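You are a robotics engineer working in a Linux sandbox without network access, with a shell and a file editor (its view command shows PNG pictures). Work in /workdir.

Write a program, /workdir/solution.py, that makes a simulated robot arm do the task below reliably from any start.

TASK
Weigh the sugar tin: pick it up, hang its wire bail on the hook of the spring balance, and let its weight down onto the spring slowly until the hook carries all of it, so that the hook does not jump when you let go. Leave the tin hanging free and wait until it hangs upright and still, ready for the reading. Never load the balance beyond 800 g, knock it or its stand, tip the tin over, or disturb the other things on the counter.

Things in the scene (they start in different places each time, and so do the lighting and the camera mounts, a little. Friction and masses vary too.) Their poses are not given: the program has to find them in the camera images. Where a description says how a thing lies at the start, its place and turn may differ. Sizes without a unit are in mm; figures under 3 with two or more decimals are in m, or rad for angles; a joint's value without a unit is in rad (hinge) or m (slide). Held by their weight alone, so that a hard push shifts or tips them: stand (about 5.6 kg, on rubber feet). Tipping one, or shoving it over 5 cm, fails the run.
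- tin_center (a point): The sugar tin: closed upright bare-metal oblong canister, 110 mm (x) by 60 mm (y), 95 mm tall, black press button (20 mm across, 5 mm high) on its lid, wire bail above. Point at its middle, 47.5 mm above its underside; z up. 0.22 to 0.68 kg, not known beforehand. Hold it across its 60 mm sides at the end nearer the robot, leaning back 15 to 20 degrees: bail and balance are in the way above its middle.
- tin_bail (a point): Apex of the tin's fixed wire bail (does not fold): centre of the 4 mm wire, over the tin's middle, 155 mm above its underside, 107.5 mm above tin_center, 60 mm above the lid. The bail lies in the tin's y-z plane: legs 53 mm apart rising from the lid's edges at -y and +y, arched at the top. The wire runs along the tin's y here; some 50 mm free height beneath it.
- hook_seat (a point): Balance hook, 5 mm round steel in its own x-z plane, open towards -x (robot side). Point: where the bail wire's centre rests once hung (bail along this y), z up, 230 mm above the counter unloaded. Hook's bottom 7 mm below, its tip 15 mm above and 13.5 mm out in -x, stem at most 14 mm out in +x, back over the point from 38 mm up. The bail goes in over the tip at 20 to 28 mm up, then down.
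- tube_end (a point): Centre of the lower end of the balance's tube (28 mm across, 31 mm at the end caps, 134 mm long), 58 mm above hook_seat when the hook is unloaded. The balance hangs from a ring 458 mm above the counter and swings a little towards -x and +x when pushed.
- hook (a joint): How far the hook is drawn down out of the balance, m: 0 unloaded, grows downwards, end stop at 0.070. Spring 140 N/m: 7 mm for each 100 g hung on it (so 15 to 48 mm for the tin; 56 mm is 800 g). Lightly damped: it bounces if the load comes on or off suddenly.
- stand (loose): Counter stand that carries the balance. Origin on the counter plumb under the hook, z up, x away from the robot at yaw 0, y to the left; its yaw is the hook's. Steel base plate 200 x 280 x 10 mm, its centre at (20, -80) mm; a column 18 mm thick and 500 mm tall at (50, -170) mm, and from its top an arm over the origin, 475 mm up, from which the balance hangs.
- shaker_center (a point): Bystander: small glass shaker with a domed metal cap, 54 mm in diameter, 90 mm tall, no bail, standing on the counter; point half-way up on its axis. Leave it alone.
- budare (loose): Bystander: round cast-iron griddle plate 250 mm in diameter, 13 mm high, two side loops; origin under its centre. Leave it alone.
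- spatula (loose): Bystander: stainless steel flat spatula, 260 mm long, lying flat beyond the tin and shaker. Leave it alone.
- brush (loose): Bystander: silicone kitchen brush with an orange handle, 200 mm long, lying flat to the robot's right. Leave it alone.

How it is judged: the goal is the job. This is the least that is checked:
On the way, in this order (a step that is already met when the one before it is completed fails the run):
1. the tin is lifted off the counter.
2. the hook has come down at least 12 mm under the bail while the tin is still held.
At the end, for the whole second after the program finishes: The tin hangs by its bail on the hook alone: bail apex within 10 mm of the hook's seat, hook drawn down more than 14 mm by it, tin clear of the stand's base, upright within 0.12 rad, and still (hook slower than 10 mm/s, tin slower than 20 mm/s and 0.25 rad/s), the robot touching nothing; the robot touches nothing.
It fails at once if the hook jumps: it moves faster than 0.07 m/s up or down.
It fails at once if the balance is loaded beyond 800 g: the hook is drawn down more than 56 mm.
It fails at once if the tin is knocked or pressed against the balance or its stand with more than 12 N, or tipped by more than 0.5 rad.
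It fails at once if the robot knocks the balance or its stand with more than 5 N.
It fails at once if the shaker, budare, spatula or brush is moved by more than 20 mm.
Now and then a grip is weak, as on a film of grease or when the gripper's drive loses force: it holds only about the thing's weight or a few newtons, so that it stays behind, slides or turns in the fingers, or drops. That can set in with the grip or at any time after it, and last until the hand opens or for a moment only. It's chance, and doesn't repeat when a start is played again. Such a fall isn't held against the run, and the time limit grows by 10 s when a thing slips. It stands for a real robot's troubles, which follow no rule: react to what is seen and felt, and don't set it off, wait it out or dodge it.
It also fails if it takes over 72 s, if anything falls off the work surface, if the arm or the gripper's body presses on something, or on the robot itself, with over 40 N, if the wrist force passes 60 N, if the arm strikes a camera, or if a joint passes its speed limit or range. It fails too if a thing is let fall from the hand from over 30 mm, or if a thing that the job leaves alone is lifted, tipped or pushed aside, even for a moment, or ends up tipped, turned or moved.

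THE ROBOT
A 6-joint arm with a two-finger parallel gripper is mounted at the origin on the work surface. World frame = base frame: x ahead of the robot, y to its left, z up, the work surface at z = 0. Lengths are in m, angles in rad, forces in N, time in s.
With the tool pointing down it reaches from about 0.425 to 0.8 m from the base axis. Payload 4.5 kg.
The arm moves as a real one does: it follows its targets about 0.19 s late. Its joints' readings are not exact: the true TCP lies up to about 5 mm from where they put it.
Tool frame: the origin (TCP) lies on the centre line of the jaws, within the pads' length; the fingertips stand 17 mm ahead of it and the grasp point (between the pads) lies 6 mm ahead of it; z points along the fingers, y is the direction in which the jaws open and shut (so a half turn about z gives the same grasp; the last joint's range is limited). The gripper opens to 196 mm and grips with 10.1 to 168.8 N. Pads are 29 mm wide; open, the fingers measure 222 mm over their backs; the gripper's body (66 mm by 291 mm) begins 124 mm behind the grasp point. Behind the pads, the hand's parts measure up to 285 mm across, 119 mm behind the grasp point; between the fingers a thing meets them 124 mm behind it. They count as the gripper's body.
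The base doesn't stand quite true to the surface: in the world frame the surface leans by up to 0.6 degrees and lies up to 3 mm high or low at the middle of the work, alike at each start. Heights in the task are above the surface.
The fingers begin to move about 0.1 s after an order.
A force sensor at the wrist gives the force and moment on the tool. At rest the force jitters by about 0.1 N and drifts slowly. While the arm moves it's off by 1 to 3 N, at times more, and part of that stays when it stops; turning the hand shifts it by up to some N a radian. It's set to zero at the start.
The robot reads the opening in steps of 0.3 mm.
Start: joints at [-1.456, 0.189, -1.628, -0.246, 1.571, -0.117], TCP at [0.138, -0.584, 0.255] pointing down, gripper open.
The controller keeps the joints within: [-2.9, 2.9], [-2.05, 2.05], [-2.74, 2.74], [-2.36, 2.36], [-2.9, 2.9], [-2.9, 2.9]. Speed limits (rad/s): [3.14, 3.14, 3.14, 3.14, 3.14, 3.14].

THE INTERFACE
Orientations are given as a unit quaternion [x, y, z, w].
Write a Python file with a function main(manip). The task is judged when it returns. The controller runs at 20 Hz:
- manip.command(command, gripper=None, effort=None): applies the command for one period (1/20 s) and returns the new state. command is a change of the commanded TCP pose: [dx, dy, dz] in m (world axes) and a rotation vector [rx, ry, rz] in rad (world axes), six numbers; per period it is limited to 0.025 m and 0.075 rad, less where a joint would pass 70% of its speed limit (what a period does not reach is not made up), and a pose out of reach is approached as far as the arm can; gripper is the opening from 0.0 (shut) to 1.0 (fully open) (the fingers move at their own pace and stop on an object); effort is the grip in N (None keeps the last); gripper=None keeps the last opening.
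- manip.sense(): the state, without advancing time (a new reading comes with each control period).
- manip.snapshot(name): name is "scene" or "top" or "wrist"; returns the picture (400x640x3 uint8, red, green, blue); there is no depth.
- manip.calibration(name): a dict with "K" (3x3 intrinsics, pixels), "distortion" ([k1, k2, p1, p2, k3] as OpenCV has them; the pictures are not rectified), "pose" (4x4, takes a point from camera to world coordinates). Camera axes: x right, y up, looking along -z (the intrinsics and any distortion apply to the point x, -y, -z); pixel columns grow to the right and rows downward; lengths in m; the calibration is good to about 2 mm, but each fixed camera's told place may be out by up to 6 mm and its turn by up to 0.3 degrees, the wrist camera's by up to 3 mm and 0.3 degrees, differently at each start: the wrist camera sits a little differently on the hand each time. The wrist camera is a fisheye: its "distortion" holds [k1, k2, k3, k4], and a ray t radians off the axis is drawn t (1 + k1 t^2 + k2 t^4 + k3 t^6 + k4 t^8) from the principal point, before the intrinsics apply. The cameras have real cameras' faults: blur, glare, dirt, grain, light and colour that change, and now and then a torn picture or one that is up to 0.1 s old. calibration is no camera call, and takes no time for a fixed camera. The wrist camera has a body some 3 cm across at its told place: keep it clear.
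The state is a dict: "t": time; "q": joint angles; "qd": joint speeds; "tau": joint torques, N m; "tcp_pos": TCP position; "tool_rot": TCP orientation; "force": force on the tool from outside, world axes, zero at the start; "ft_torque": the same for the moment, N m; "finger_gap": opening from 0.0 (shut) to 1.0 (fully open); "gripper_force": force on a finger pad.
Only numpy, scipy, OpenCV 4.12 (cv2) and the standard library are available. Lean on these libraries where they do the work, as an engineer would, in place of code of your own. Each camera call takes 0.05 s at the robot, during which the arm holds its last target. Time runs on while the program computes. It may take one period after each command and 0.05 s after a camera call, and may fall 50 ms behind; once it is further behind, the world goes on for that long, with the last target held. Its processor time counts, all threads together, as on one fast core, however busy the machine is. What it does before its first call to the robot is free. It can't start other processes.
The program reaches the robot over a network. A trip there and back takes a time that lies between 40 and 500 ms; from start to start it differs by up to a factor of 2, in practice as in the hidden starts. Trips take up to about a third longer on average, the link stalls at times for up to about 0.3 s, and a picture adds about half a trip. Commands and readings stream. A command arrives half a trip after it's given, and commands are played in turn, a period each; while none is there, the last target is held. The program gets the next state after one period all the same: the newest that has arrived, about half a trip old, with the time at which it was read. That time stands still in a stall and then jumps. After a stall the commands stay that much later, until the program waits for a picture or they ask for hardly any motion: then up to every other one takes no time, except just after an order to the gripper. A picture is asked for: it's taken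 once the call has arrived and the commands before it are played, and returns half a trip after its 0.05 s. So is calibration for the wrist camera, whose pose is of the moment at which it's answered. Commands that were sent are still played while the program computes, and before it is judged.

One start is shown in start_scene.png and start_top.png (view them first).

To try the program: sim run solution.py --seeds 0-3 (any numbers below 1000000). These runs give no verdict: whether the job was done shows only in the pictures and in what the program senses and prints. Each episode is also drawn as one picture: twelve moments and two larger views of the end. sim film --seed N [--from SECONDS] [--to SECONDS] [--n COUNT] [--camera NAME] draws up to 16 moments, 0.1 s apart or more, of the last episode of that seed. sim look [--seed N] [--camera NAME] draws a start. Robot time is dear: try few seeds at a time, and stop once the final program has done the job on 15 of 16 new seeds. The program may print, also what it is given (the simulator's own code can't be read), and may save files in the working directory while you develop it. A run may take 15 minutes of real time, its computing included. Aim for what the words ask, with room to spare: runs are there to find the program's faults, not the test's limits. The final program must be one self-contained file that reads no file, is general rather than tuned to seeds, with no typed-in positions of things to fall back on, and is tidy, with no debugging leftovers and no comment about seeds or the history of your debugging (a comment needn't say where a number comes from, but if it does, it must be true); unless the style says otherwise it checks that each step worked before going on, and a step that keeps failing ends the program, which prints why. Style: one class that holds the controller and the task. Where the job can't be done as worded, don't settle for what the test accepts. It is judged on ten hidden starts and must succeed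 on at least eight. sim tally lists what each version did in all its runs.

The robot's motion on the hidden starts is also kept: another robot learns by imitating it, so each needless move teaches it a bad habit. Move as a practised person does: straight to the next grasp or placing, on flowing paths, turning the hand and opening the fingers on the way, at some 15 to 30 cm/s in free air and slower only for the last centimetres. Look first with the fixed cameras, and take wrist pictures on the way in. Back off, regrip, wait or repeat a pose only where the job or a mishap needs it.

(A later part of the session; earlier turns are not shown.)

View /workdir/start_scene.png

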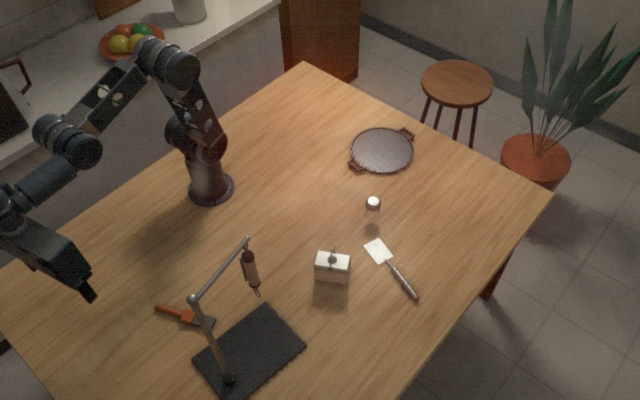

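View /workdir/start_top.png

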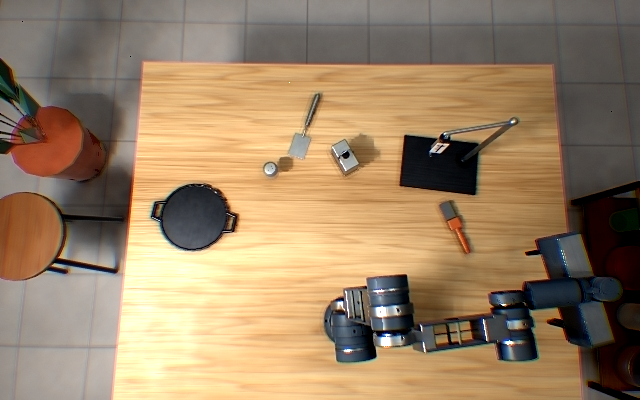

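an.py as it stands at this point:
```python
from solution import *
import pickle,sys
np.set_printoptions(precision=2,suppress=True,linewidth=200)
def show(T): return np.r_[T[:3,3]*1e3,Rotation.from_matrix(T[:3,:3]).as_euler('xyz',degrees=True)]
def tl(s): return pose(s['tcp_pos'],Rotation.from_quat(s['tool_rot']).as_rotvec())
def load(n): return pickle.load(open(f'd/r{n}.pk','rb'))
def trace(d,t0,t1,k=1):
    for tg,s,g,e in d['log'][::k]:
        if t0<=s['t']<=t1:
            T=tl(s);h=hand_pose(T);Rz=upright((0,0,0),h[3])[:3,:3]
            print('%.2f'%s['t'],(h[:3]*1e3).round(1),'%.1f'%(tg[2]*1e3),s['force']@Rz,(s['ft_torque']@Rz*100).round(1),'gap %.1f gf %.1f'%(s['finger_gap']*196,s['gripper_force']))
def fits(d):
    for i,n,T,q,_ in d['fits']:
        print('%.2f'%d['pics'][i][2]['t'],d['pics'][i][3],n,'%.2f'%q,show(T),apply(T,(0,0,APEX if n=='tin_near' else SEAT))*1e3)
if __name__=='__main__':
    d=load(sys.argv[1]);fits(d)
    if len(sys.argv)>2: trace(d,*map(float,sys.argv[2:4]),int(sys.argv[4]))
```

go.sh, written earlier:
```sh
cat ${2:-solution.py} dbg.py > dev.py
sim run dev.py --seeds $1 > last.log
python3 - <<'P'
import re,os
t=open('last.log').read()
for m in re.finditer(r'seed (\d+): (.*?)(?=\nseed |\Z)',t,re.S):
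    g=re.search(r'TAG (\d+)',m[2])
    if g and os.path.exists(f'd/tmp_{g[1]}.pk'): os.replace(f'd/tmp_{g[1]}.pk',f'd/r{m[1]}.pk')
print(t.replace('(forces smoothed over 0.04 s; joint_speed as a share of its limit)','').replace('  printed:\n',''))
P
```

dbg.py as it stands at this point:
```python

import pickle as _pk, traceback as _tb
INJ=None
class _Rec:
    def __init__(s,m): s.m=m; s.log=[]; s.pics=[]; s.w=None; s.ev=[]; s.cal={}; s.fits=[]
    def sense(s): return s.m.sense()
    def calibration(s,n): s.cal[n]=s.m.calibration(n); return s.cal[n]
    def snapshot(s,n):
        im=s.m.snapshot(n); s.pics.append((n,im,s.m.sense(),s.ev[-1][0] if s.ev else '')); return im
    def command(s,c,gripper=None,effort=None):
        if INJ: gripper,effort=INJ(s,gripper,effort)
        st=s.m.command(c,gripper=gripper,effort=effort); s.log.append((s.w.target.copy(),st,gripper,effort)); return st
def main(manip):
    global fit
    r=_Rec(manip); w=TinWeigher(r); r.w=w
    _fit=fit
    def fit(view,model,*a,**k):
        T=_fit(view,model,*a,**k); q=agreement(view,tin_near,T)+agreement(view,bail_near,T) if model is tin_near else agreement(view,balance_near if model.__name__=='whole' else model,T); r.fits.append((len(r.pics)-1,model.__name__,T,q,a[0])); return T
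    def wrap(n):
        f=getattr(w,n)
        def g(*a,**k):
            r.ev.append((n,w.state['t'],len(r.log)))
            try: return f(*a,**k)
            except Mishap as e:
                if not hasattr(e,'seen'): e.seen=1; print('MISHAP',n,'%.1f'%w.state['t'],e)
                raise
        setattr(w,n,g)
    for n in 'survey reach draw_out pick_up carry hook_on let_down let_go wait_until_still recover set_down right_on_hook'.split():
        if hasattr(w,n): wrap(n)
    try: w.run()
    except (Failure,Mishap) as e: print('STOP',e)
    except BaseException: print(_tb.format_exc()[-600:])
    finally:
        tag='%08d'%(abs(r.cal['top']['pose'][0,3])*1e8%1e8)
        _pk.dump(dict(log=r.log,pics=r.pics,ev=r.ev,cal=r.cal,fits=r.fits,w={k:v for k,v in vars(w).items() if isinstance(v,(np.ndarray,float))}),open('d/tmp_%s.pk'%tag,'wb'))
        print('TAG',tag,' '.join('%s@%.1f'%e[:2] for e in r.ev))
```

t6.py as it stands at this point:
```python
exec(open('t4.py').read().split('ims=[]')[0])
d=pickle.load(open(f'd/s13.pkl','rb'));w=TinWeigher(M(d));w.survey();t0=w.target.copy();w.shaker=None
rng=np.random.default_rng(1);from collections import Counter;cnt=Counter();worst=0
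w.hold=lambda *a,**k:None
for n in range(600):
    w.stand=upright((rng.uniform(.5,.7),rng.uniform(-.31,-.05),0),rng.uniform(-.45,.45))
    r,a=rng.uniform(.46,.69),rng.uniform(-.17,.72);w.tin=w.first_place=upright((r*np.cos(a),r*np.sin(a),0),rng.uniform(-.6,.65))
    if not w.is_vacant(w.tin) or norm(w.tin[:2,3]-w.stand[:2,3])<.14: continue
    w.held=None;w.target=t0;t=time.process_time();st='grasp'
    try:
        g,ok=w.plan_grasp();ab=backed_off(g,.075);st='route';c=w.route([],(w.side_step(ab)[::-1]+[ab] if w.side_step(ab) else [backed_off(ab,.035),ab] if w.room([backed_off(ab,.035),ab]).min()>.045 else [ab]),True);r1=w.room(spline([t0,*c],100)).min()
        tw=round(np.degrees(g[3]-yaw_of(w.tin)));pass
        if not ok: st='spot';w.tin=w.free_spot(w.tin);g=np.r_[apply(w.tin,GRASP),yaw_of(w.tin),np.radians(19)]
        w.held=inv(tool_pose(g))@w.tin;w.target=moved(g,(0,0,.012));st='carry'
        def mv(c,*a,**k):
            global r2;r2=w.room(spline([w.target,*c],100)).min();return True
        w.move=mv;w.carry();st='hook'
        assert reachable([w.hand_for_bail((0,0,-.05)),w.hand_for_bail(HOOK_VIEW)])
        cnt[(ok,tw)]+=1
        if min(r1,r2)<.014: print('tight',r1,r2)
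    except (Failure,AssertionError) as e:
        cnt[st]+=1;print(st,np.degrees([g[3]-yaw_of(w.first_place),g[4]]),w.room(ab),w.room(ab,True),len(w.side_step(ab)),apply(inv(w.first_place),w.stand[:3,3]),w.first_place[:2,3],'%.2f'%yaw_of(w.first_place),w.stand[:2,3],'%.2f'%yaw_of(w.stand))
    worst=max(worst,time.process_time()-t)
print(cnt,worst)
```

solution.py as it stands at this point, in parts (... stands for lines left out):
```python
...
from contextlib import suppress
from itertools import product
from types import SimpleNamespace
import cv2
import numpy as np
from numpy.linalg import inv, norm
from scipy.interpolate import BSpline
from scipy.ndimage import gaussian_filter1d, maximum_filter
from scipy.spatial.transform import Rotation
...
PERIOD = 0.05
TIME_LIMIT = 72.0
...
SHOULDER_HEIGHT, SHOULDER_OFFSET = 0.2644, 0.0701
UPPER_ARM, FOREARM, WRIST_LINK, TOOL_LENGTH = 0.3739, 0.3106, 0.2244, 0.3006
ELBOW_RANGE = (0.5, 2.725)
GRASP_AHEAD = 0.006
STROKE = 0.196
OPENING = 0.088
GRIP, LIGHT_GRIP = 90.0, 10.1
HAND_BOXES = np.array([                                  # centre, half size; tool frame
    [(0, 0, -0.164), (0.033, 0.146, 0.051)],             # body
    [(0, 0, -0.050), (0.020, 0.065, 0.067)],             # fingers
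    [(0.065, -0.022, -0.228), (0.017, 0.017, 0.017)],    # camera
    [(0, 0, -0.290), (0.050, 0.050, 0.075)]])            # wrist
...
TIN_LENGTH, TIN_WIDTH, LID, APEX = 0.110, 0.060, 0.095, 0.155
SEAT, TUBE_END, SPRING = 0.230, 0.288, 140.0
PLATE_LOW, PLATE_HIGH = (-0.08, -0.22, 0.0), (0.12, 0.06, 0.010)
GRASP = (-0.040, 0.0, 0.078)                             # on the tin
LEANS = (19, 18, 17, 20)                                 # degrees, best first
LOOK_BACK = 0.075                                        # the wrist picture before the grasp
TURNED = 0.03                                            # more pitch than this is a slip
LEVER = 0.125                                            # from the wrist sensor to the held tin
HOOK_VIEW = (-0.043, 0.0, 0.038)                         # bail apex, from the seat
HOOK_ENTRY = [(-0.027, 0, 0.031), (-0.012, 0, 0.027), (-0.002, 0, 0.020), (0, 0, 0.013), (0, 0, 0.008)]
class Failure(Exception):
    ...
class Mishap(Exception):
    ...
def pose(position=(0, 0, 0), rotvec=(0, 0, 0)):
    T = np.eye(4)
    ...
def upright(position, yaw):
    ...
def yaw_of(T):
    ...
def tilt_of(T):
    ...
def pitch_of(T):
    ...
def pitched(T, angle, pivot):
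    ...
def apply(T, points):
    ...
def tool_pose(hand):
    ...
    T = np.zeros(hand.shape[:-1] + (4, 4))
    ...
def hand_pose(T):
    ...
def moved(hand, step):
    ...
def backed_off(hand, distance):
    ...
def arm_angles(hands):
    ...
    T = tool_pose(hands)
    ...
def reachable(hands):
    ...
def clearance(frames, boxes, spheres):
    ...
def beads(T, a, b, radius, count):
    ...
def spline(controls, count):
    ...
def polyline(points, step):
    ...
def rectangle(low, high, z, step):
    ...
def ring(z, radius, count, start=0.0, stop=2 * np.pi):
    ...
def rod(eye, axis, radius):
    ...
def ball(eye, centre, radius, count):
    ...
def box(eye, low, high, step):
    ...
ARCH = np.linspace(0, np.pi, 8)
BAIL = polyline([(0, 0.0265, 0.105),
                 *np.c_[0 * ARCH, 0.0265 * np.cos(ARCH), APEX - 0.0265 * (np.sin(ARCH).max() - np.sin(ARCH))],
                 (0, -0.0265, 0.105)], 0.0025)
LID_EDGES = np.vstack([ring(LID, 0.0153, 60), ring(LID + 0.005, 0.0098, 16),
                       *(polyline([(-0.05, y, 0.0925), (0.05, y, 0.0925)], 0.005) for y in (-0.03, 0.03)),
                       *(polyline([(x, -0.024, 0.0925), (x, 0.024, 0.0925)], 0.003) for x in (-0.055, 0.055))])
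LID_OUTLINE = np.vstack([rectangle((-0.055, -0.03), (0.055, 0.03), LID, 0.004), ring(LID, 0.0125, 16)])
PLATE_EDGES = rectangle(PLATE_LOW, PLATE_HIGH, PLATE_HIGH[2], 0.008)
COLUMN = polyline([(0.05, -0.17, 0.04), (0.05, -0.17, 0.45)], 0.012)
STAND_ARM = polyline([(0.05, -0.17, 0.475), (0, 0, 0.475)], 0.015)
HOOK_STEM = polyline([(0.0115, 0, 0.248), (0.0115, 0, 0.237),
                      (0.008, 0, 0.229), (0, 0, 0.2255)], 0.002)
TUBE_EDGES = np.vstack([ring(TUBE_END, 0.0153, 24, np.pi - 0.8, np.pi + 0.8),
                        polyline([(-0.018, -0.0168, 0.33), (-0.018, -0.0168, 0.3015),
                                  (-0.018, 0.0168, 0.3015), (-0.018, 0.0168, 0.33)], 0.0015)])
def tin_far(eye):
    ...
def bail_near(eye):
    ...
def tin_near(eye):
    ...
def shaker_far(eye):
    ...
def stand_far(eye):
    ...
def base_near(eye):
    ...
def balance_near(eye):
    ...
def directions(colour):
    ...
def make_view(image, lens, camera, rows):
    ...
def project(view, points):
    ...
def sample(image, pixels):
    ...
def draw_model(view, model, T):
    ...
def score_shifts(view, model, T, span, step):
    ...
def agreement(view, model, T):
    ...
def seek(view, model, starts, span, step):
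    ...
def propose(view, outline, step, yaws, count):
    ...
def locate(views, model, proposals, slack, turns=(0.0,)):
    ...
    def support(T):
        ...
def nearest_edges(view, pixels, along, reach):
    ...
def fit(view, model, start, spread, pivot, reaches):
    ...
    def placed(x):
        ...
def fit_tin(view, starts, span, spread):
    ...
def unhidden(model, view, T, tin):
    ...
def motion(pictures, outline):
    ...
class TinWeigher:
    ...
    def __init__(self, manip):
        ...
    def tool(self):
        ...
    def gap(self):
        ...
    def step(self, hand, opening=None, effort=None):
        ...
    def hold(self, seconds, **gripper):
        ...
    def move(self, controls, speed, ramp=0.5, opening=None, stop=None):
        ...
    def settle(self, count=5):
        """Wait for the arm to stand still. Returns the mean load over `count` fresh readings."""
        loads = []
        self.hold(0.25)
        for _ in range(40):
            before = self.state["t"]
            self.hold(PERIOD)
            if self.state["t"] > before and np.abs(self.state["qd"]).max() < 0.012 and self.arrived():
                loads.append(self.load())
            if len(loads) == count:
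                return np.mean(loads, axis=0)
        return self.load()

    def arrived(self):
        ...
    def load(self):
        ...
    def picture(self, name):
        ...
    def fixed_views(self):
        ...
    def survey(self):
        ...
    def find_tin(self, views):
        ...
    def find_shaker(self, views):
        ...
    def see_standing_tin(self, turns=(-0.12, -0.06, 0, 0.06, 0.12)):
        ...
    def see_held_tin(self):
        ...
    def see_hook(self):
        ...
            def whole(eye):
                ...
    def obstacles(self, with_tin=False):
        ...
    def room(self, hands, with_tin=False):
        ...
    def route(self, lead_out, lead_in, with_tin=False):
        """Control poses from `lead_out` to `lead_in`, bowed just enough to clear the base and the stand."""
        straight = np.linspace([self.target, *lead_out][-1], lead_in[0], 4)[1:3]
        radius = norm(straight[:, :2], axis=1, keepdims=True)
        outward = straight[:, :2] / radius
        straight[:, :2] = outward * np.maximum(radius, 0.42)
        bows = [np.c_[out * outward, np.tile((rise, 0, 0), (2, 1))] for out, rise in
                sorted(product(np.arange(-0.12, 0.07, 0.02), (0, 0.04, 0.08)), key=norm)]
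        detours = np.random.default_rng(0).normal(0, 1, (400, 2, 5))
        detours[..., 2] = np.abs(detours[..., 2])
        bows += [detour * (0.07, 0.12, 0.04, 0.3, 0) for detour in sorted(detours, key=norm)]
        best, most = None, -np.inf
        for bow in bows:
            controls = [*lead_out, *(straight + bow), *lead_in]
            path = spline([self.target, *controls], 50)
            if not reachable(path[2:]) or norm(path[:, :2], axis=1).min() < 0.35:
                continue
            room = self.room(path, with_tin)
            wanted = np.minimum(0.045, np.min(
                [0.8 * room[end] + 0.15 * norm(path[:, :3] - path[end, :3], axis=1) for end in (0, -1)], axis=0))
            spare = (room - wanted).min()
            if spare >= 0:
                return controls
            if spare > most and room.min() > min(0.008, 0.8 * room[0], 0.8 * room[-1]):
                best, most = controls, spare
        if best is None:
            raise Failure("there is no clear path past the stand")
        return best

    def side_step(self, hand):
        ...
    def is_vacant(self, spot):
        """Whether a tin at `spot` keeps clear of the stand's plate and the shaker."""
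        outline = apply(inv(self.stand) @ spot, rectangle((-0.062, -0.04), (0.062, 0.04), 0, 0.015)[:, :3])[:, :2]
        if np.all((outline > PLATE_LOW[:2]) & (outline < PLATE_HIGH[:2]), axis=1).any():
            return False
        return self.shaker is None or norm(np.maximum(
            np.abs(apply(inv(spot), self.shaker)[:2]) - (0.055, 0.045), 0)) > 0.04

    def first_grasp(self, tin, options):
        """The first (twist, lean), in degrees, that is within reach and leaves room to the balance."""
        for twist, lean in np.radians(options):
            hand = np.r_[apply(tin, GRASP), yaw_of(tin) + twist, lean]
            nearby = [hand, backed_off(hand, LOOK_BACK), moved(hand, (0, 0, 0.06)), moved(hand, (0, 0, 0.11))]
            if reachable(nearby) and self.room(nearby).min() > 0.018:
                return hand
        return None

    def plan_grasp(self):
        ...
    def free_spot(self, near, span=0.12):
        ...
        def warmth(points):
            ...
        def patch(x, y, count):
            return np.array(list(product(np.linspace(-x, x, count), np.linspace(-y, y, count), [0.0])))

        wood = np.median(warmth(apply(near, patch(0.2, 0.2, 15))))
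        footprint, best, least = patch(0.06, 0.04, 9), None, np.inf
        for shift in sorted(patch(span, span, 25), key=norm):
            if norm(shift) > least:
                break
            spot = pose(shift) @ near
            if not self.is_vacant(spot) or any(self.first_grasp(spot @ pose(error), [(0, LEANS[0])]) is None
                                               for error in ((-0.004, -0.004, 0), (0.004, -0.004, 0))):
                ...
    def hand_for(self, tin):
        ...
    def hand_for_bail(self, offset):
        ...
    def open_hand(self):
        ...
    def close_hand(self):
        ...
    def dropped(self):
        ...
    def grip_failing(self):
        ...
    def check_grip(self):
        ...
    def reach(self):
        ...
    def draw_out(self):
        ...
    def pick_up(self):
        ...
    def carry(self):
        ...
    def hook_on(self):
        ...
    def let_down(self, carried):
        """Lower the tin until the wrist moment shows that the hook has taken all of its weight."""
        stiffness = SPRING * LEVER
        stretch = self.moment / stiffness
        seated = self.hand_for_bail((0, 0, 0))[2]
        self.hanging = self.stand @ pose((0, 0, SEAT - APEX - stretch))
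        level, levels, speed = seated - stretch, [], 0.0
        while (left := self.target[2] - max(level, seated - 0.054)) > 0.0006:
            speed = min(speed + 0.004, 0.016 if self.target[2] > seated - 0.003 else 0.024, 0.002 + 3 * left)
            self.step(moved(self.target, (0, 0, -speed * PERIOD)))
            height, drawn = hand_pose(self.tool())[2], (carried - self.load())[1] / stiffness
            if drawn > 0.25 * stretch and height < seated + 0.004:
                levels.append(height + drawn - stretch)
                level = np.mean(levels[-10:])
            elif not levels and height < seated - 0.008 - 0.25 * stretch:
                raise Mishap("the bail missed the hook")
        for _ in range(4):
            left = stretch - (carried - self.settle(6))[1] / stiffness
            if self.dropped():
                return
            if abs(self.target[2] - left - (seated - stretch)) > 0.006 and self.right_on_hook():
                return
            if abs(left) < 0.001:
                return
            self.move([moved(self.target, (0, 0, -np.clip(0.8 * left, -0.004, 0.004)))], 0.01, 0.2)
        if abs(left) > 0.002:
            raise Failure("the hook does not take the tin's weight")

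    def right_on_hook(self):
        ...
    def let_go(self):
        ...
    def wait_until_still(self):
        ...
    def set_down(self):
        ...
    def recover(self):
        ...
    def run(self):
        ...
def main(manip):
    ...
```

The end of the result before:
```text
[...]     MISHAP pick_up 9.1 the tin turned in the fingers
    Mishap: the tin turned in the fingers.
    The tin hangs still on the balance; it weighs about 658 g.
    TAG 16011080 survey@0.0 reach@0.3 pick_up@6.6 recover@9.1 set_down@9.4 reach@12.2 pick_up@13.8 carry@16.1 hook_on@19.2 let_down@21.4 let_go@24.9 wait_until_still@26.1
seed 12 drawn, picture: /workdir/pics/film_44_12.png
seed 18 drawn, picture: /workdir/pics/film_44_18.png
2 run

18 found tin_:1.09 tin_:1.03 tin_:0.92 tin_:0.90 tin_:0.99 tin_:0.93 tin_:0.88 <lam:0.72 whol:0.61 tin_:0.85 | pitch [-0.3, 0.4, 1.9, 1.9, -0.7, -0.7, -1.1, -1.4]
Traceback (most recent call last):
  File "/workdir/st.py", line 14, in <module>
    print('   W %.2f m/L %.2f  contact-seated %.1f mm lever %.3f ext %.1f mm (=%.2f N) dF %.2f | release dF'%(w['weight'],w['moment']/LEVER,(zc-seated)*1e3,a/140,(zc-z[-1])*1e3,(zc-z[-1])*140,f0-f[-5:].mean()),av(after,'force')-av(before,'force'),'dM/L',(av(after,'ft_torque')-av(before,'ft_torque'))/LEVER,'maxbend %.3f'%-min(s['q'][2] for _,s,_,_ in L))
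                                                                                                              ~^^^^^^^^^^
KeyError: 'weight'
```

```bash
cd /workdir; sed -i "s/w\['weight'\]/0/" st.py; python3 st.py 18 12
python3 - <<'E'
s=open('dbg.py').read()
s=s.replace("s.log.append((s.w.target","st=dict(st,gripper_force=90.) if MASK and st['finger_gap']<.32 else st; s.log.append((s.w.target").replace("INJ=None","INJ=None; MASK=False")
open('dbg.py','w').write(s)
for name,phase,a,n,mask in(('inj2','carry',32,3,False),('inj3','carry',40,4,True),('inj4','let_down',42,8,True)):
    open(name+'.py','w').write(f'''
MASK={mask}
def INJ(s,g,e):
    ev=[x for x in s.ev if x[0]=='{phase}']
    if len(ev)==1:
        k=len(s.log)-ev[0][2]
        if {a}<=k<{a+n}: return 0.0,10.1
        if k=={a+n}: return 0.0,90.
    return g,e
''')
E
bash go.sh 24 inj2.py; python3 an.py 24; bash go.sh 21 inj3.py; python3 an.py 21; bash go.sh 22 inj4.py; python3 an.py 22 15 22 3
```

```text
18 found tin_:1.09 tin_:1.03 tin_:0.92 tin_:0.90 tin_:0.99 tin_:0.93 tin_:0.88 <lam:0.72 whol:0.61 tin_:0.85 | pitch [-0.3, 0.4, 1.9, 1.9, -0.7, -0.7, -1.1, -1.4]
   W 0.00 m/L 2.85  contact-seated 0.3 mm lever 0.125 ext 19.7 mm (=2.76 N) dF 2.84 | release dF [-0.03  0.22  0.13] dM/L [ 0.42 -0.08  0.3 ] maxbend 2.596
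12 found tin_:1.07 tin_:1.03 tin_:1.07 tin_:1.09 tin_:1.08 tin_:1.11 <lam:0.81 whol:0.65 tin_:1.02 | pitch [-0.6, 6.2, 6.9, -0.9, -1.0, -1.0, -1.0]
   W 0.00 m/L 6.45  contact-seated -1.0 mm lever 0.122 ext 46.3 mm (=6.48 N) dF 6.69 | release dF [-0.04  1.45 -0.06] dM/L [ 2.2  -0.05  1.5 ] maxbend 2.676
seed 24: ran (37.05 s, 1.82 s of it while the program computed)
  peaks : {'wrist_N': 13.3, 'joint_speed': 0.28}
    MISHAP carry 10.6 the grip gave way
    Mishap: the grip gave way.
    The tin hangs still on the balance; it weighs about 541 g.
    TAG 16253980 survey@0.0 reach@0.3 pick_up@6.3 carry@8.7 recover@10.6 set_down@11.1 reach@20.1 pick_up@21.7 carry@24.2 hook_on@27.1 let_down@29.5 let_go@32.8 wait_until_still@34.1
seed 24 drawn, picture: /workdir/pics/film_45_24.png
1 run

5.07 reach tin_near 0.96 [556.19 228.99  -3.95  -0.07  -0.19 -11.77] [555.73 229.27 151.05]
8.65 pick_up tin_near 1.01 [558.2  229.68   8.93  -0.06  -1.13 -12.41] [555.26 230.51 163.9 ]
11.28 set_down tin_near 1.03 [498.13  25.7  107.68   0.12  16.09  -6.16] [540.82  20.78 256.61]
20.51 reach tin_near 0.99 [602.    44.82  -3.73  -0.07  -0.37  -7.96] [601.04  45.15 151.27]
24.22 pick_up tin_near 0.94 [603.55  46.05   7.96   0.11  -1.03  -8.19] [600.75  46.16 162.93]
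27.81 hook_on tin_near 1.16 [ 512.86 -140.4   116.28   -0.03   -1.39   -1.57] [ 509.1  -140.22  271.23]
27.81 hook_on <lambda> 0.81 [ 559.   -137.27    1.41   -0.11   -0.44   -1.62] [ 557.25 -136.8   231.41]
27.81 hook_on whole 0.57 [ 559.32 -136.94    2.58    0.05   -0.06   -1.91] [ 559.06 -137.13  232.58]
35.67 wait_until_still tin_near 1.15 [ 560.05 -138.43   38.39   -0.73   -0.81   -2.59] [ 557.94 -136.37  193.36]
seed 21: ran (20.82 s, 0.97 s of it while the program computed)
  peaks : {'wrist_N': 5.69, 'joint_speed': 0.3}
    The tin hangs still on the balance; it weighs about 449 g.
    TAG 17237419 survey@0.0 reach@0.3 pick_up@5.9 carry@8.2 hook_on@10.8 let_down@13.0 let_go@16.6 wait_until_still@17.9
seed 21 drawn, picture: /workdir/pics/film_46_21.png
1 run

4.69 reach tin_near 1.06 [581.24  82.07   0.04  -0.04  -0.2  -11.53] [580.73  82.29 155.04]
8.18 pick_up tin_near 0.96 [582.56  80.86  10.38   0.04  -0.9  -11.24] [580.16  81.22 165.36]
11.53 hook_on tin_near 0.96 [ 575.53 -230.61  114.16    0.08    0.93  -24.13] [ 577.74 -231.85  269.14]
11.53 hook_on <lambda> 0.85 [ 616.6  -248.65    4.13    0.05   -0.22  -23.43] [ 615.71 -248.5   234.13]
11.53 hook_on whole 0.65 [ 617.02 -248.7     4.01   -0.07   -0.04  -23.63] [ 616.98 -248.4   234.01]
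19.43 wait_until_still tin_near 1.11 [ 619.76 -249.93   50.75   -0.36   -2.39  -23.59] [ 614.23 -246.46  205.62]
seed 22: ran (21.63 s, 1.02 s of it while the program computed)
  peaks : {'wrist_N': 5.94, 'joint_speed': 0.38}
    The tin hangs still on the balance; it weighs about 429 g.
    TAG 14508064 survey@0.0 reach@0.3 pick_up@5.8 carry@8.4 hook_on@11.2 let_down@13.7 right_on_hook@16.0 let_go@17.6 wait_until_still@18.9
seed 22 drawn, picture: /workdir/pics/film_47_22.png
1 run

4.57 reach tin_near 1.10 [527.13 105.51  -2.12  -0.05  -0.16  22.06] [526.66 105.48 152.88]
8.43 pick_up tin_near 1.10 [527.1  104.75  10.23  -0.06  -0.43  22.36] [525.98 104.46 165.22]
12.00 hook_on tin_near 1.18 [ 451.78 -184.34  114.71   -0.1    -1.45   11.23] [ 447.87 -184.83  269.66]
12.00 hook_on <lambda> 0.85 [ 495.63 -171.47    1.79   -0.08   -0.31   11.51] [ 494.34 -171.38  231.79]
12.00 hook_on whole 0.63 [ 495.98 -171.13    1.76   -0.25   -0.11   11.23] [ 495.36 -170.22  231.76]
16.17 right_on_hook tin_near 1.07 [ 492.03 -171.22   50.38   -0.07    4.15   10.9 ] [ 503.02 -168.92  204.97]
20.26 wait_until_still tin_near 0.98 [ 498.19 -172.92   44.28   -1.58   -0.71   11.09] [ 495.47 -169.09  199.21]
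15.05 [ 458.1 -177.1  142.4] 137.8 [ 0.23  0.51 -1.12] [  8.6 100.9   2.5] gap 59.4 gf 90.0
15.20 [ 458.1 -177.1  139.2] 136.0 [ 0.65 -0.16 -0.79] [ 5.7 96.  -0.2] gap 59.4 gf 90.0
15.35 [ 458.1 -177.1  136.9] 134.9 [ 0.12  0.2  -0.26] [ 6.  92.3 -0.2] gap 59.4 gf 90.0
15.50 [ 458.1 -177.1  135.5] 134.2 [ 0.12 -0.07 -0.02] [ 5.9 88.5  0.2] gap 59.4 gf 90.0
15.64 [ 458.1 -177.1  134.7] 134.2 [-0.29 -0.19  0.09] [ 3.3 88.7 -0.9] gap 59.4 gf 90.0
15.80 [ 458.1 -177.   134.4] 134.2 [ 0.02 -0.4   0.16] [ 2.7 87.4 -2.2] gap 59.4 gf 90.0
15.95 [ 458.  -177.   134.2] 134.2 [-0.17  0.15  0.2 ] [14.6 87.7  5.9] gap 59.7 gf 90.0
16.32 [ 458.  -177.   134.2] 134.2 [ 0.06 -0.3  -0.3 ] [ 5.3 96.6 -0. ] gap 59.7 gf 90.0
16.48 [ 458.  -177.   134.2] 133.9 [ 0.03 -0.32 -0.14] [ 3.9 93.6 -0.9] gap 59.7 gf 90.0
16.62 [ 457.9 -177.   133.9] 132.8 [ 0.33 -0.44 -0.02] [-3.7 91.3 -6.4] gap 59.7 gf 90.0
16.77 [ 457.6 -177.1  133.1] 131.2 [ 0.38 -0.41  0.51] [-4.  93.1 -7.1] gap 59.7 gf 90.0
16.93 [ 457.1 -177.2  131.6] 129.6 [ 0.53 -0.33 -0.18] [-3.2 96.6 -6.2] gap 59.7 gf 90.0
17.07 [ 456.5 -177.4  130. ] 128.3 [ 0.41 -0.71  0.02] [ -3.6 100.9  -6.6] gap 59.7 gf 90.0
17.23 [ 455.9 -177.5  128.7] 127.8 [-0.15 -1.06  0.42] [ -4.6 105.2  -8.4] gap 59.7 gf 90.0
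17.38 [ 455.6 -177.6  128. ] 127.8 [ 0.43 -0.75  0.21] [ -5.4 105.5  -9.1] gap 59.7 gf 90.0
17.52 [ 455.6 -177.6  127.8] 127.8 [ 0.54 -0.67  0.35] [ -6.5 104.   -9.3] gap 59.7 gf 90.0
17.68 [ 455.6 -177.5  127.8] 127.8 [ 0.54 -0.89  0.34] [ -7.  104.3 -10.8] gap 59.7 gf 90.0
17.82 [ 455.6 -177.5  127.8] 127.8 [ 0.38 -0.14  0.43] [  4.7 104.4  -1.6] gap 68.8 gf 0.0
17.98 [ 455.6 -177.4  127.7] 127.9 [ 0.39 -0.23  0.38] [  2.4 104.1  -2.5] gap 86.7 gf 0.0
18.12 [ 455.6 -177.5  127.8] 131.6 [ 0.6  -0.19 -0.03] [  1.4 103.3  -3.2] gap 87.9 gf 0.0
18.27 [ 453.8 -177.3  129.4] 145.0 [ 0.62  0.3  -1.18] [  4.1 106.5  -1.9] gap 87.9 gf 0.0
18.43 [ 450.3 -178.2  138.2] 164.5 [ 1.13 -0.31 -1.13] [  1.7 105.6  -1.2] gap 87.9 gf 0.0
18.57 [ 444.1 -179.6  153.3] 184.0 [ 1.14 -0.28  0.86] [  0.4 105.1  -3.3] gap 87.9 gf 0.0
18.73 [ 436.5 -181.4  172.2] 197.4 [ 0.44 -0.56  0.32] [  0.6 104.4  -3.4] gap 87.9 gf 0.0
18.88 [ 429.7 -182.7  188.8] 201.1 [-0.2  -0.05  0.07] [  0.8 105.9  -2.7] gap 87.9 gf 0.0
18.90 [ 428.8 -182.9  190.8] 201.2 [ 0.15 -0.53  0.34] [  0.7 106.6  -3. ] gap 87.9 gf 0.0
19.18 [ 424.7 -183.4  200.2] 201.2 [ 0.38 -0.35  0.46] [  1.4 105.2  -2.3] gap 87.9 gf 0.0
19.32 [ 424.5 -183.5  200.8] 201.2 [ 0.22 -0.07 -0.08] [  2.1 106.2  -1.9] gap 87.9 gf 0.0
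```

```bash
cd /workdir; python3 an.py 24 10 20.5 4 | tail -55; python3 an.py 21 15 17.3 2 | tail -24; python3 st.py 21; sim film --seed 24 --from 10 --to 21 --n 12
```

```text
20.51 reach tin_near 0.99 [602.    44.82  -3.73  -0.07  -0.37  -7.96] [601.04  45.15 151.27]
24.22 pick_up tin_near 0.94 [603.55  46.05   7.96   0.11  -1.03  -8.19] [600.75  46.16 162.93]
27.81 hook_on tin_near 1.16 [ 512.86 -140.4   116.28   -0.03   -1.39   -1.57] [ 509.1  -140.22  271.23]
27.81 hook_on <lambda> 0.81 [ 559.   -137.27    1.41   -0.11   -0.44   -1.62] [ 557.25 -136.8   231.41]
27.81 hook_on whole 0.57 [ 559.32 -136.94    2.58    0.05   -0.06   -1.91] [ 559.06 -137.13  232.58]
35.67 wait_until_still tin_near 1.15 [ 560.05 -138.43   38.39   -0.73   -0.81   -2.59] [ 557.94 -136.37  193.36]
10.12 [504.5 161.1 195.7] 194.0 [ 0.81  0.46 -5.41] [  1.9 155.3   0.8] gap 59.4 gf 89.6
10.32 [497.  118.  195.3] 193.5 [-0.89  0.19 -5.46] [  1.8 156.9   0.7] gap 59.4 gf 89.6
10.52 [489.6  74.9 194.9] 192.9 [ 0.61 -1.31 -5.77] [  4.1 161.    1.6] gap 59.7 gf 10.1
10.72 [482.7  37.2 194.2] 192.8 [-0.74 -2.52 -5.68] [-35.  151.9 -14.4] gap 59.4 gf 90.0
10.92 [480.4  26.2 193.9] 192.8 [ 0.47 -0.69 -5.45] [ -5.3 151.3  -2.9] gap 59.4 gf 90.0
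11.12 [480.   25.2 193.5] 192.8 [ 0.02 -0.27 -5.23] [  1.  151.7  -0.9] gap 59.4 gf 90.0
11.89 [479.9  24.9 193.4] 193.5 [ 0.28 -0.18 -5.17] [  2.3 151.4   0. ] gap 59.4 gf 90.0
12.09 [480.7  22.9 194.3] 201.6 [-0.83  0.32 -6.82] [ 16.4 163.    6. ] gap 59.4 gf 90.0
12.29 [487.8   8.8 202.7] 215.2 [-1.1   1.42 -6.05] [  8.3 157.9   2.6] gap 59.4 gf 90.0
12.49 [498.7 -13.9 216.1] 230.3 [ 0.1  -0.44 -6.65] [  3.2 155.9   0.1] gap 59.4 gf 90.0
12.69 [513.3 -34.4 231.6] 239.1 [ 0.08 -2.41 -4.25] [-16.7 147.3  -6.6] gap 59.4 gf 90.0
12.89 [531.4 -27.7 240.2] 239.6 [-0.65 -0.99 -5.22] [-12.1 138.7  -4.8] gap 59.4 gf 90.0
13.09 [545.8  -3.9 241.3] 237.8 [ 0.02 -0.71 -4.48] [ -0.5 147.8  -0.8] gap 59.4 gf 90.0
13.29 [557.3  23.4 239.6] 235.0 [-0.06 -1.61 -4.78] [ -1.9 147.8   0.3] gap 59.4 gf 90.0
13.49 [567.2  52.2 236.1] 231.7 [ 0.48 -0.73 -5.33] [  0.2 149.9  -0.2] gap 59.4 gf 90.0
13.68 [575.9  80.  232.6] 227.9 [ 0.13 -0.76 -6.26] [ -0.7 149.9   0. ] gap 59.4 gf 90.0
13.89 [585.  111.2 228.4] 223.5 [ 0.03 -0.68 -3.95] [  5.  151.5   2.3] gap 59.4 gf 90.0
14.09 [593.5 141.2 224.3] 219.0 [-0.61  0.04 -5.13] [  1.8 151.4   0.9] gap 59.4 gf 90.0
14.29 [601.9 170.9 219.9] 214.3 [-0.21  1.32 -5.38] [  1.7 151.9   0.1] gap 59.4 gf 90.0
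14.49 [610.2 199.6 215.1] 208.8 [ 0.29 -0.21 -6.24] [  0.6 152.    1. ] gap 59.4 gf 90.0
14.68 [618.2 226.6 209.8] 200.1 [-0.51  0.11 -5.42] [  5.5 148.    1.7] gap 59.4 gf 90.0
14.88 [624.7 244.1 201.7] 195.7 [ 0.39  3.37 -5.67] [ 56.  155.1  20.5] gap 59.4 gf 90.0
15.09 [622.2 224.8 195.6] 194.7 [ 1.21  0.64 -6.02] [ 11.3 152.1   3.1] gap 59.4 gf 90.0
15.29 [616.2 194.6 194.4] 194.3 [ 0.61 -0.48 -4.78] [  2.7 151.    0.2] gap 59.4 gf 90.0
15.49 [609.3 163.3 194. ] 193.9 [ 0.72 -0.24 -5.83] [  0.9 149.8  -1.1] gap 59.4 gf 90.0
15.69 [602.7 133.5 193.7] 193.6 [ 0.58 -0.02 -5.77] [  1.5 150.3   0.2] gap 59.4 gf 90.0
15.89 [596.1 104.2 193.3] 193.2 [ 0.36 -0.61 -5.59] [  2.  150.6  -0.1] gap 59.4 gf 90.0
16.09 [589.6  75.  193. ] 192.8 [ 0.17 -1.52 -4.46] [  1.9 150.8   0.6] gap 59.4 gf 90.0
16.29 [584.4  50.2 190.3] 165.1 [-0.25 -2.38 -3.32] [-27.4 143.5 -11.3] gap 59.4 gf 90.0
16.49 [583.3  45.  167.3] 135.2 [ 0.46 -1.41 -4.04] [ -2.5 151.2  -0.9] gap 59.4 gf 90.0
16.69 [583.1  44.5 138. ] 109.3 [-0.66 -0.01 -5.45] [  0.7 152.9   0.2] gap 59.4 gf 90.0
16.89 [582.7  44.5 113.1] 101.1 [ 0.9  -0.99 -7.34] [  1.8 158.3  -0.7] gap 59.4 gf 90.0
17.09 [582.4  44.5 103.4] 101.0 [ 0.   -0.53 -6.02] [  2.  154.7  -0.1] gap 59.7 gf 10.1
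17.29 [582.4  44.4 102.1] 98.8 [ 0.05 -0.59 -5.38] [  1.5 150.3   0.8] gap 59.7 gf 10.1
17.49 [582.7  44.4 100.9] 94.2 [-1.21 -0.34  3.18] [ 1.1 87.4  3. ] gap 59.7 gf 10.1
17.69 [578.8  44.5  95.5] 90.5 [-1.19 -0.29  1.37] [ 4.9 99.1  3.5] gap 59.7 gf 10.1
17.89 [574.2  44.9  91.2] 86.6 [-0.69 -0.79  0.52] [-8.7 95.3 -1.7] gap 59.7 gf 10.1
18.09 [569.8  45.6  87.2] 82.6 [ 0.72 -1.1  -1.66] [-26.7  71.4 -11. ] gap 59.7 gf 10.1
18.29 [565.6  46.2  83.2] 78.3 [ 1.04 -0.83 -2.31] [-23.8  70.2 -10.4] gap 59.7 gf 10.1
18.49 [561.7  46.7  79. ] 74.3 [ 1.04 -0.59 -1.71] [-17.8  70.4  -5.6] gap 59.7 gf 10.1
18.69 [560.   46.9  77.4] 73.4 [ 3.83 -0.26  9.87] [-24.1 -70.6   2.6] gap 59.7 gf 10.1
18.88 [559.9  46.9  77.4] 73.4 [ 4.73 -0.47 12.48] [ -22.5 -115.8    2.4] gap 59.7 gf 10.1
19.09 [558.   47.   75.2] 73.4 [-0.71 -0.22 -1.12] [ 1.1 99.9 -0. ] gap 67.3 gf 0.0
19.29 [557.   47.1  73.9] 73.9 [ 0.46 -0.36  0.07] [ 1.1 88.8  0.2] gap 87.6 gf 0.0
19.48 [556.2  47.1  73.9] 84.7 [ 0.26 -0.06 -0.62] [ 1.5 89.9  0.3] gap 87.9 gf 0.0
19.69 [552.6  47.5  85.5] 108.9 [ 1.3  -0.1  -0.81] [ 1.  86.8  0.5] gap 87.9 gf 0.0
19.88 [545.7  48.4 107.1] 133.0 [ 0.12 -0.57  0.7 ] [ 1.4 87.7 -0.5] gap 87.9 gf 0.0
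20.09 [537.7  49.4 131.2] 143.8 [ 0.54 -0.25  0.58] [ 1.2 87.1 -0.3] gap 87.9 gf 0.0
20.29 [533.1  49.8 142. ] 144.3 [-0.04 -0.68  0.54] [ 1.2 89.   0.9] gap 87.9 gf 0.0
19.43 wait_until_still tin_near 1.11 [ 619.76 -249.93   50.75   -0.36   -2.39  -23.59] [ 614.23 -246.46  205.62]
15.03 [ 579.4 -231.   133. ] 129.5 [ 0.19 -0.62 -0.51] [-8.7 98.7 -7.5] gap 59.4 gf 90.0
15.12 [ 579.4 -231.   131.4] 128.6 [-0.09 -0.41 -0.53] [-10.1  95.9  -9. ] gap 59.4 gf 90.0
15.22 [ 579.4 -230.9  129.9] 127.9 [-0.08 -0.58 -0.27] [-11.   93.   -9.8] gap 59.4 gf 90.0
15.32 [ 579.4 -230.9  129. ] 127.5 [ 0.26 -0.27 -0.36] [-12.2  91.4 -11.5] gap 59.4 gf 90.0
15.43 [ 579.4 -230.9  128.2] 127.5 [ 0.49 -0.79 -0.25] [-12.1  90.2 -11.3] gap 59.4 gf 90.0
15.53 [ 579.3 -230.9  127.8] 127.5 [ 0.15 -0.56  0.01] [-11.9  89.3 -11.2] gap 59.4 gf 90.0
15.62 [ 579.3 -230.9  127.6] 127.5 [ 0.23 -0.5   0.16] [-12.8  89.6 -11.8] gap 59.4 gf 90.0
15.72 [ 579.3 -230.9  127.6] 127.5 [ 0.26 -0.41  0.34] [-12.4  89.5 -11.6] gap 59.4 gf 90.0
15.82 [ 579.3 -230.9  127.5] 127.5 [ 0.25 -0.59  0.26] [-12.1  89.5 -11.8] gap 59.4 gf 90.0
15.92 [ 579.3 -230.9  127.5] 127.4 [ 0.18 -0.52  0.21] [-13.4  89.2 -11.2] gap 59.4 gf 90.0
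16.02 [ 579.3 -230.9  127.4] 126.9 [ 0.22 -0.52  0.23] [-13.2  88.7 -12.3] gap 59.4 gf 90.0
16.12 [ 579.3 -230.9  127.3] 126.6 [ 0.37 -0.51  0.22] [-12.3  89.  -12.2] gap 59.4 gf 90.0
16.23 [ 579.3 -230.9  126.9] 126.6 [ 0.39 -0.38  0.19] [-13.9  88.  -12.7] gap 59.4 gf 90.0
16.32 [ 579.3 -230.9  126.7] 126.6 [ 0.37 -0.49  0.26] [-13.   88.3 -12.5] gap 59.4 gf 90.0
16.43 [ 579.3 -230.9  126.7] 126.6 [ 0.23 -0.53  0.19] [-13.   88.1 -11.7] gap 59.4 gf 90.0
16.52 [ 579.3 -230.9  126.6] 126.6 [ 0.14 -0.51  0.31] [-13.3  88.2 -12.2] gap 59.4 gf 90.0
16.62 [ 579.3 -230.9  126.6] 126.6 [ 0.19 -0.45  0.46] [-13.8  88.4 -12.6] gap 59.4 gf 90.0
16.73 [ 579.3 -230.9  126.6] 126.6 [ 0.23 -0.61  0.31] [-13.4  88.2 -12.1] gap 59.4 gf 90.0
16.82 [ 579.3 -230.9  126.6] 126.6 [0.15 0.69 0.48] [ 5.4 85.6 -0.4] gap 59.7 gf 90.0
16.92 [ 579.3 -230.9  126.6] 126.6 [0.26 0.22 0.2 ] [ 2.  90.4 -1.4] gap 74.9 gf 0.0
17.02 [ 579.3 -230.9  126.6] 126.7 [0.19 0.29 0.3 ] [ 2.1 89.6 -2.3] gap 86.7 gf 0.0
17.12 [ 579.3 -230.9  126.6] 128.4 [0.28 0.29 0.32] [ 1.2 90.7 -2.1] gap 87.9 gf 0.0
17.23 [ 579.2 -230.8  126.6] 134.0 [ 0.62  0.45 -0.07] [ 1.6 88.7 -1.6] gap 87.9 gf 0.0
21 found tin_:1.06 tin_:0.96 tin_:0.96 <lam:0.85 whol:0.65 tin_:1.11 | pitch [-0.2, -0.9, 0.9, -2.4]
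   W 0.00 m/L 4.41  contact-seated -0.0 mm lever 0.122 ext 32.1 mm (=4.49 N) dF 4.49 | release dF [ 0.    0.77 -0.07] dM/L [1.21 0.19 0.81] maxbend 2.501
picture: /workdir/pics/part_0_24.png
```

```bash
cd /workdir; python3 - <<'E'
s=open('solution.py').read()
def rep(a,b):
    global s
    assert a in s,a
    s=s.replace(a,b)
rep("0.15 * norm(path[:, :3] - path[end, :3], axis=1)","0.15 * norm(path[:, :2] - path[end, :2], axis=1)")
rep('''            if spare >= 0:
                return controls
            if spare > most and room.min() > min(0.008, 0.8 * room[0], 0.8 * room[-1]):
                best, most = controls, spare
''','''            if spare >= 0:
                return controls
            merit = spare - 0.05 * norm(bow[:, :3])
            if merit > most and room.min() > min(0.008, 0.8 * room[0], 0.8 * room[-1]):
                best, most = controls, merit
''')
rep("def first_grasp(self, tin, options):","def first_grasp(self, tin, options, room=0.018):")
rep("self.room(nearby).min() > 0.018","self.room(nearby).min() > room")
rep('''            if not self.is_vacant(spot) or any(self.first_grasp(spot @ pose(error), [(0, LEANS[0])]) is None
                                               for error in ((-0.004, -0.004, 0), (0.004, -0.004, 0))):''','''            if not self.is_vacant(spot) or self.first_grasp(spot @ pose((-0.004, 0, 0)), [(0, LEANS[0])], 0.035) is None:''')
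rep('''                return np.mean(loads, axis=0)
        return self.load()''','''                return np.mean(loads, axis=0)
        self.target = hand_pose(self.tool())
        return self.load()''')
rep("seated - 0.054","seated - 0.052")
open('solution.py','w').write(s)
s=open('t6.py').read()
s=s.replace("global r2;r2=","global r2,ex;P=spline([w.target,*c],100);ex=norm(np.diff(P[:,:2],axis=0),axis=1).sum()-norm(P[-1,:2]-P[0,:2]);r2=").replace("if min(r1,r2)<.014: print('tight',r1,r2)","if min(r1,r2)<.014 or ex>.15: print('tight',r1,r2,ex,ok)")
open('t6.py','w').write(s)
E
export OMP_NUM_THREADS=1; python3 t6.py | tail -20
cat > inj5.py <<'E'

def INJ(s,g,e):
    names=[x[0] for x in s.ev]
    # jaws never bear on the tin in the draw-out and in the first pick-up; it is dropped early in the first carry
    if g==0.0 and ((names[-1]=='draw_out' and names.count('draw_out')==1) or (names[-1]=='pick_up' and names.count('pick_up')==1)): return .312,e
    ev=[x for x in s.ev if x[0]=='carry']
    if len(ev)==1 and names[-1]=='carry' and len(s.log)-ev[0][2]==0: s.t=1; return .33,e
    if len(ev)==1 and names[-1]=='carry' and len(s.log)-ev[0][2]==14: return 0.,e
    return g,e
E
bash go.sh 26 inj5.py;  bash go.sh 24 inj2.py; python3 an.py 24 11 17 6 | tail -20
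```

```text
0.72 0.59 0.75 tight 0.01936730831587595 0.023999999999999973 0.19358810661649478 True
tight 0.01871378112329366 0.024000000000000042 0.1967592581169998 False
tight 0.04549597637148995 0.024000000000000028 0.16069237472154418 True
Counter({(True, 0): 458, (False, 0): 78, (False, -8): 4, (False, 8): 4, (False, -16): 3}) 0.43824327000000096
seed 26: ran (47.0 s, 2.71 s of it while the program computed)
  peaks : {'wrist_N': 4.15, 'joint_speed': 0.37}
    MISHAP draw_out 8.7 the tin did not come along to its new place
    Mishap: the tin did not come along to its new place.
    MISHAP pick_up 19.8 the tin turned in the fingers
    Mishap: the tin turned in the fingers.
    MISHAP carry 27.4 the grip gave way
    Mishap: the grip gave way.
    The tin hangs still on the balance; it weighs about 311 g.
    TAG 17699677 survey@0.0 reach@0.4 draw_out@5.7 recover@8.7 reach@11.3 draw_out@14.4 pick_up@17.1 recover@19.8 set_down@20.2 reach@22.8 pick_up@24.4 carry@27.0 recover@27.4 set_down@27.8 reach@31.0 pick_up@32.7 carry@35.2 hook_on@37.7 let_down@40.3 let_go@42.8 wait_until_still@44.1
seed 26 drawn, picture: /workdir/pics/film_48_26.png
1 run

seed 24: ran (32.45 s, 1.19 s of it while the program computed)
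  peaks : {'wrist_N': 7.37, 'joint_speed': 0.36}
    MISHAP carry 10.6 the grip gave way
    Mishap: the grip gave way.
    The tin hangs still on the balance; it weighs about 540 g.
    TAG 16253980 survey@0.0 reach@0.3 pick_up@6.3 carry@8.6 recover@10.6 set_down@11.1 reach@15.8 pick_up@17.4 carry@19.8 hook_on@22.3 let_down@24.9 let_go@28.2 wait_until_still@29.5
seed 24 drawn, picture: /workdir/pics/film_49_24.png
1 run

31.06 wait_until_still tin_near 1.12 [ 560.28 -138.56   37.91   -0.74   -0.87   -2.92] [ 558.02 -136.43  192.88]
11.11 [480.1  25.2 193.3] 192.7 [ 0.18 -0.15 -5.38] [  1.  153.7  -0.8] gap 59.4 gf 90.0
11.65 [480.   25.3 193.2] 192.7 [ 0.25 -1.3  -5.21] [-12.5 153.   -5.8] gap 59.4 gf 90.0
11.95 [484.2  45.3 193.3] 192.7 [ 0.27 -1.82 -5.19] [ -9.5 153.6  -3.3] gap 59.4 gf 90.0
12.25 [493.2  87.  193.7] 192.7 [ 0.68  0.18 -4.99] [ -0.6 152.8  -0.1] gap 59.4 gf 90.0
12.54 [500.8 121.4 186.2] 157.4 [ 0.78  0.71 -4.18] [ 19.4 139.    7.5] gap 59.4 gf 90.0
12.85 [501.8 125.  143.8] 113.2 [ 0.36 -0.05 -5.41] [  1.4 155.5   0.1] gap 59.4 gf 90.0
13.15 [501.5 125.1 104.8] 93.5 [-0.21 -0.15 -6.11] [  1.  162.7   0.4] gap 59.4 gf 90.0
13.45 [501.1 124.9  94.8] 93.0 [ 0.2  -0.8  -5.36] [  1.4 154.6   0.2] gap 59.7 gf 10.1
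13.75 [501.2 124.7  92.6] 86.4 [-0.8  -0.76  1.46] [-5.1 87.3  0.4] gap 59.7 gf 10.1
14.06 [495.4 125.1  85. ] 80.2 [-1.11 -0.43  0.31] [  2.5 101.7   2.8] gap 59.7 gf 10.1
14.35 [489.9 125.7  78.8] 76.4 [ 0.36  0.28 -1.27] [10.2 84.9  8.9] gap 59.7 gf 10.1
14.65 [489.2 125.7  78.1] 76.4 [1.95 0.49 6.01] [-5.2  1.4 11.6] gap 59.7 gf 10.1
14.95 [488.1 125.5  76.9] 76.5 [ 0.2  -0.19  0.07] [ 1.2 89.2 -0.3] gap 86.7 gf 0.0
15.25 [486.8 125.7  78.7] 93.0 [ 1.23 -0.46 -0.78] [ 1.9 88.7 -0.4] gap 87.9 gf 0.0
15.55 [478.4 127.2 104.9] 130.6 [ 0.41 -0.1   0.29] [ 2.1 86.4  1.3] gap 87.9 gf 0.0
15.85 [466.6 128.3 137.6] 147.2 [-0.08 -0.18  0.96] [ 1.  87.5  0.5] gap 87.9 gf 0.0
16.40 [463.7 128.3 147.5] 147.2 [ 0.08 -0.61 -0.33] [ 0.6 87.5  1.1] gap 87.9 gf 0.0
16.70 [465.2 128.6 146.6] 133.4 [-0.33 -0.39  1.02] [ 1.1 86.2  1.5] gap 87.9 gf 0.0
17.00 [473.4 128.4 124.9] 101.5 [-0.26 -1.47  0.29] [ 0.9 90.4  0.7] gap 87.9 gf 0.0
```

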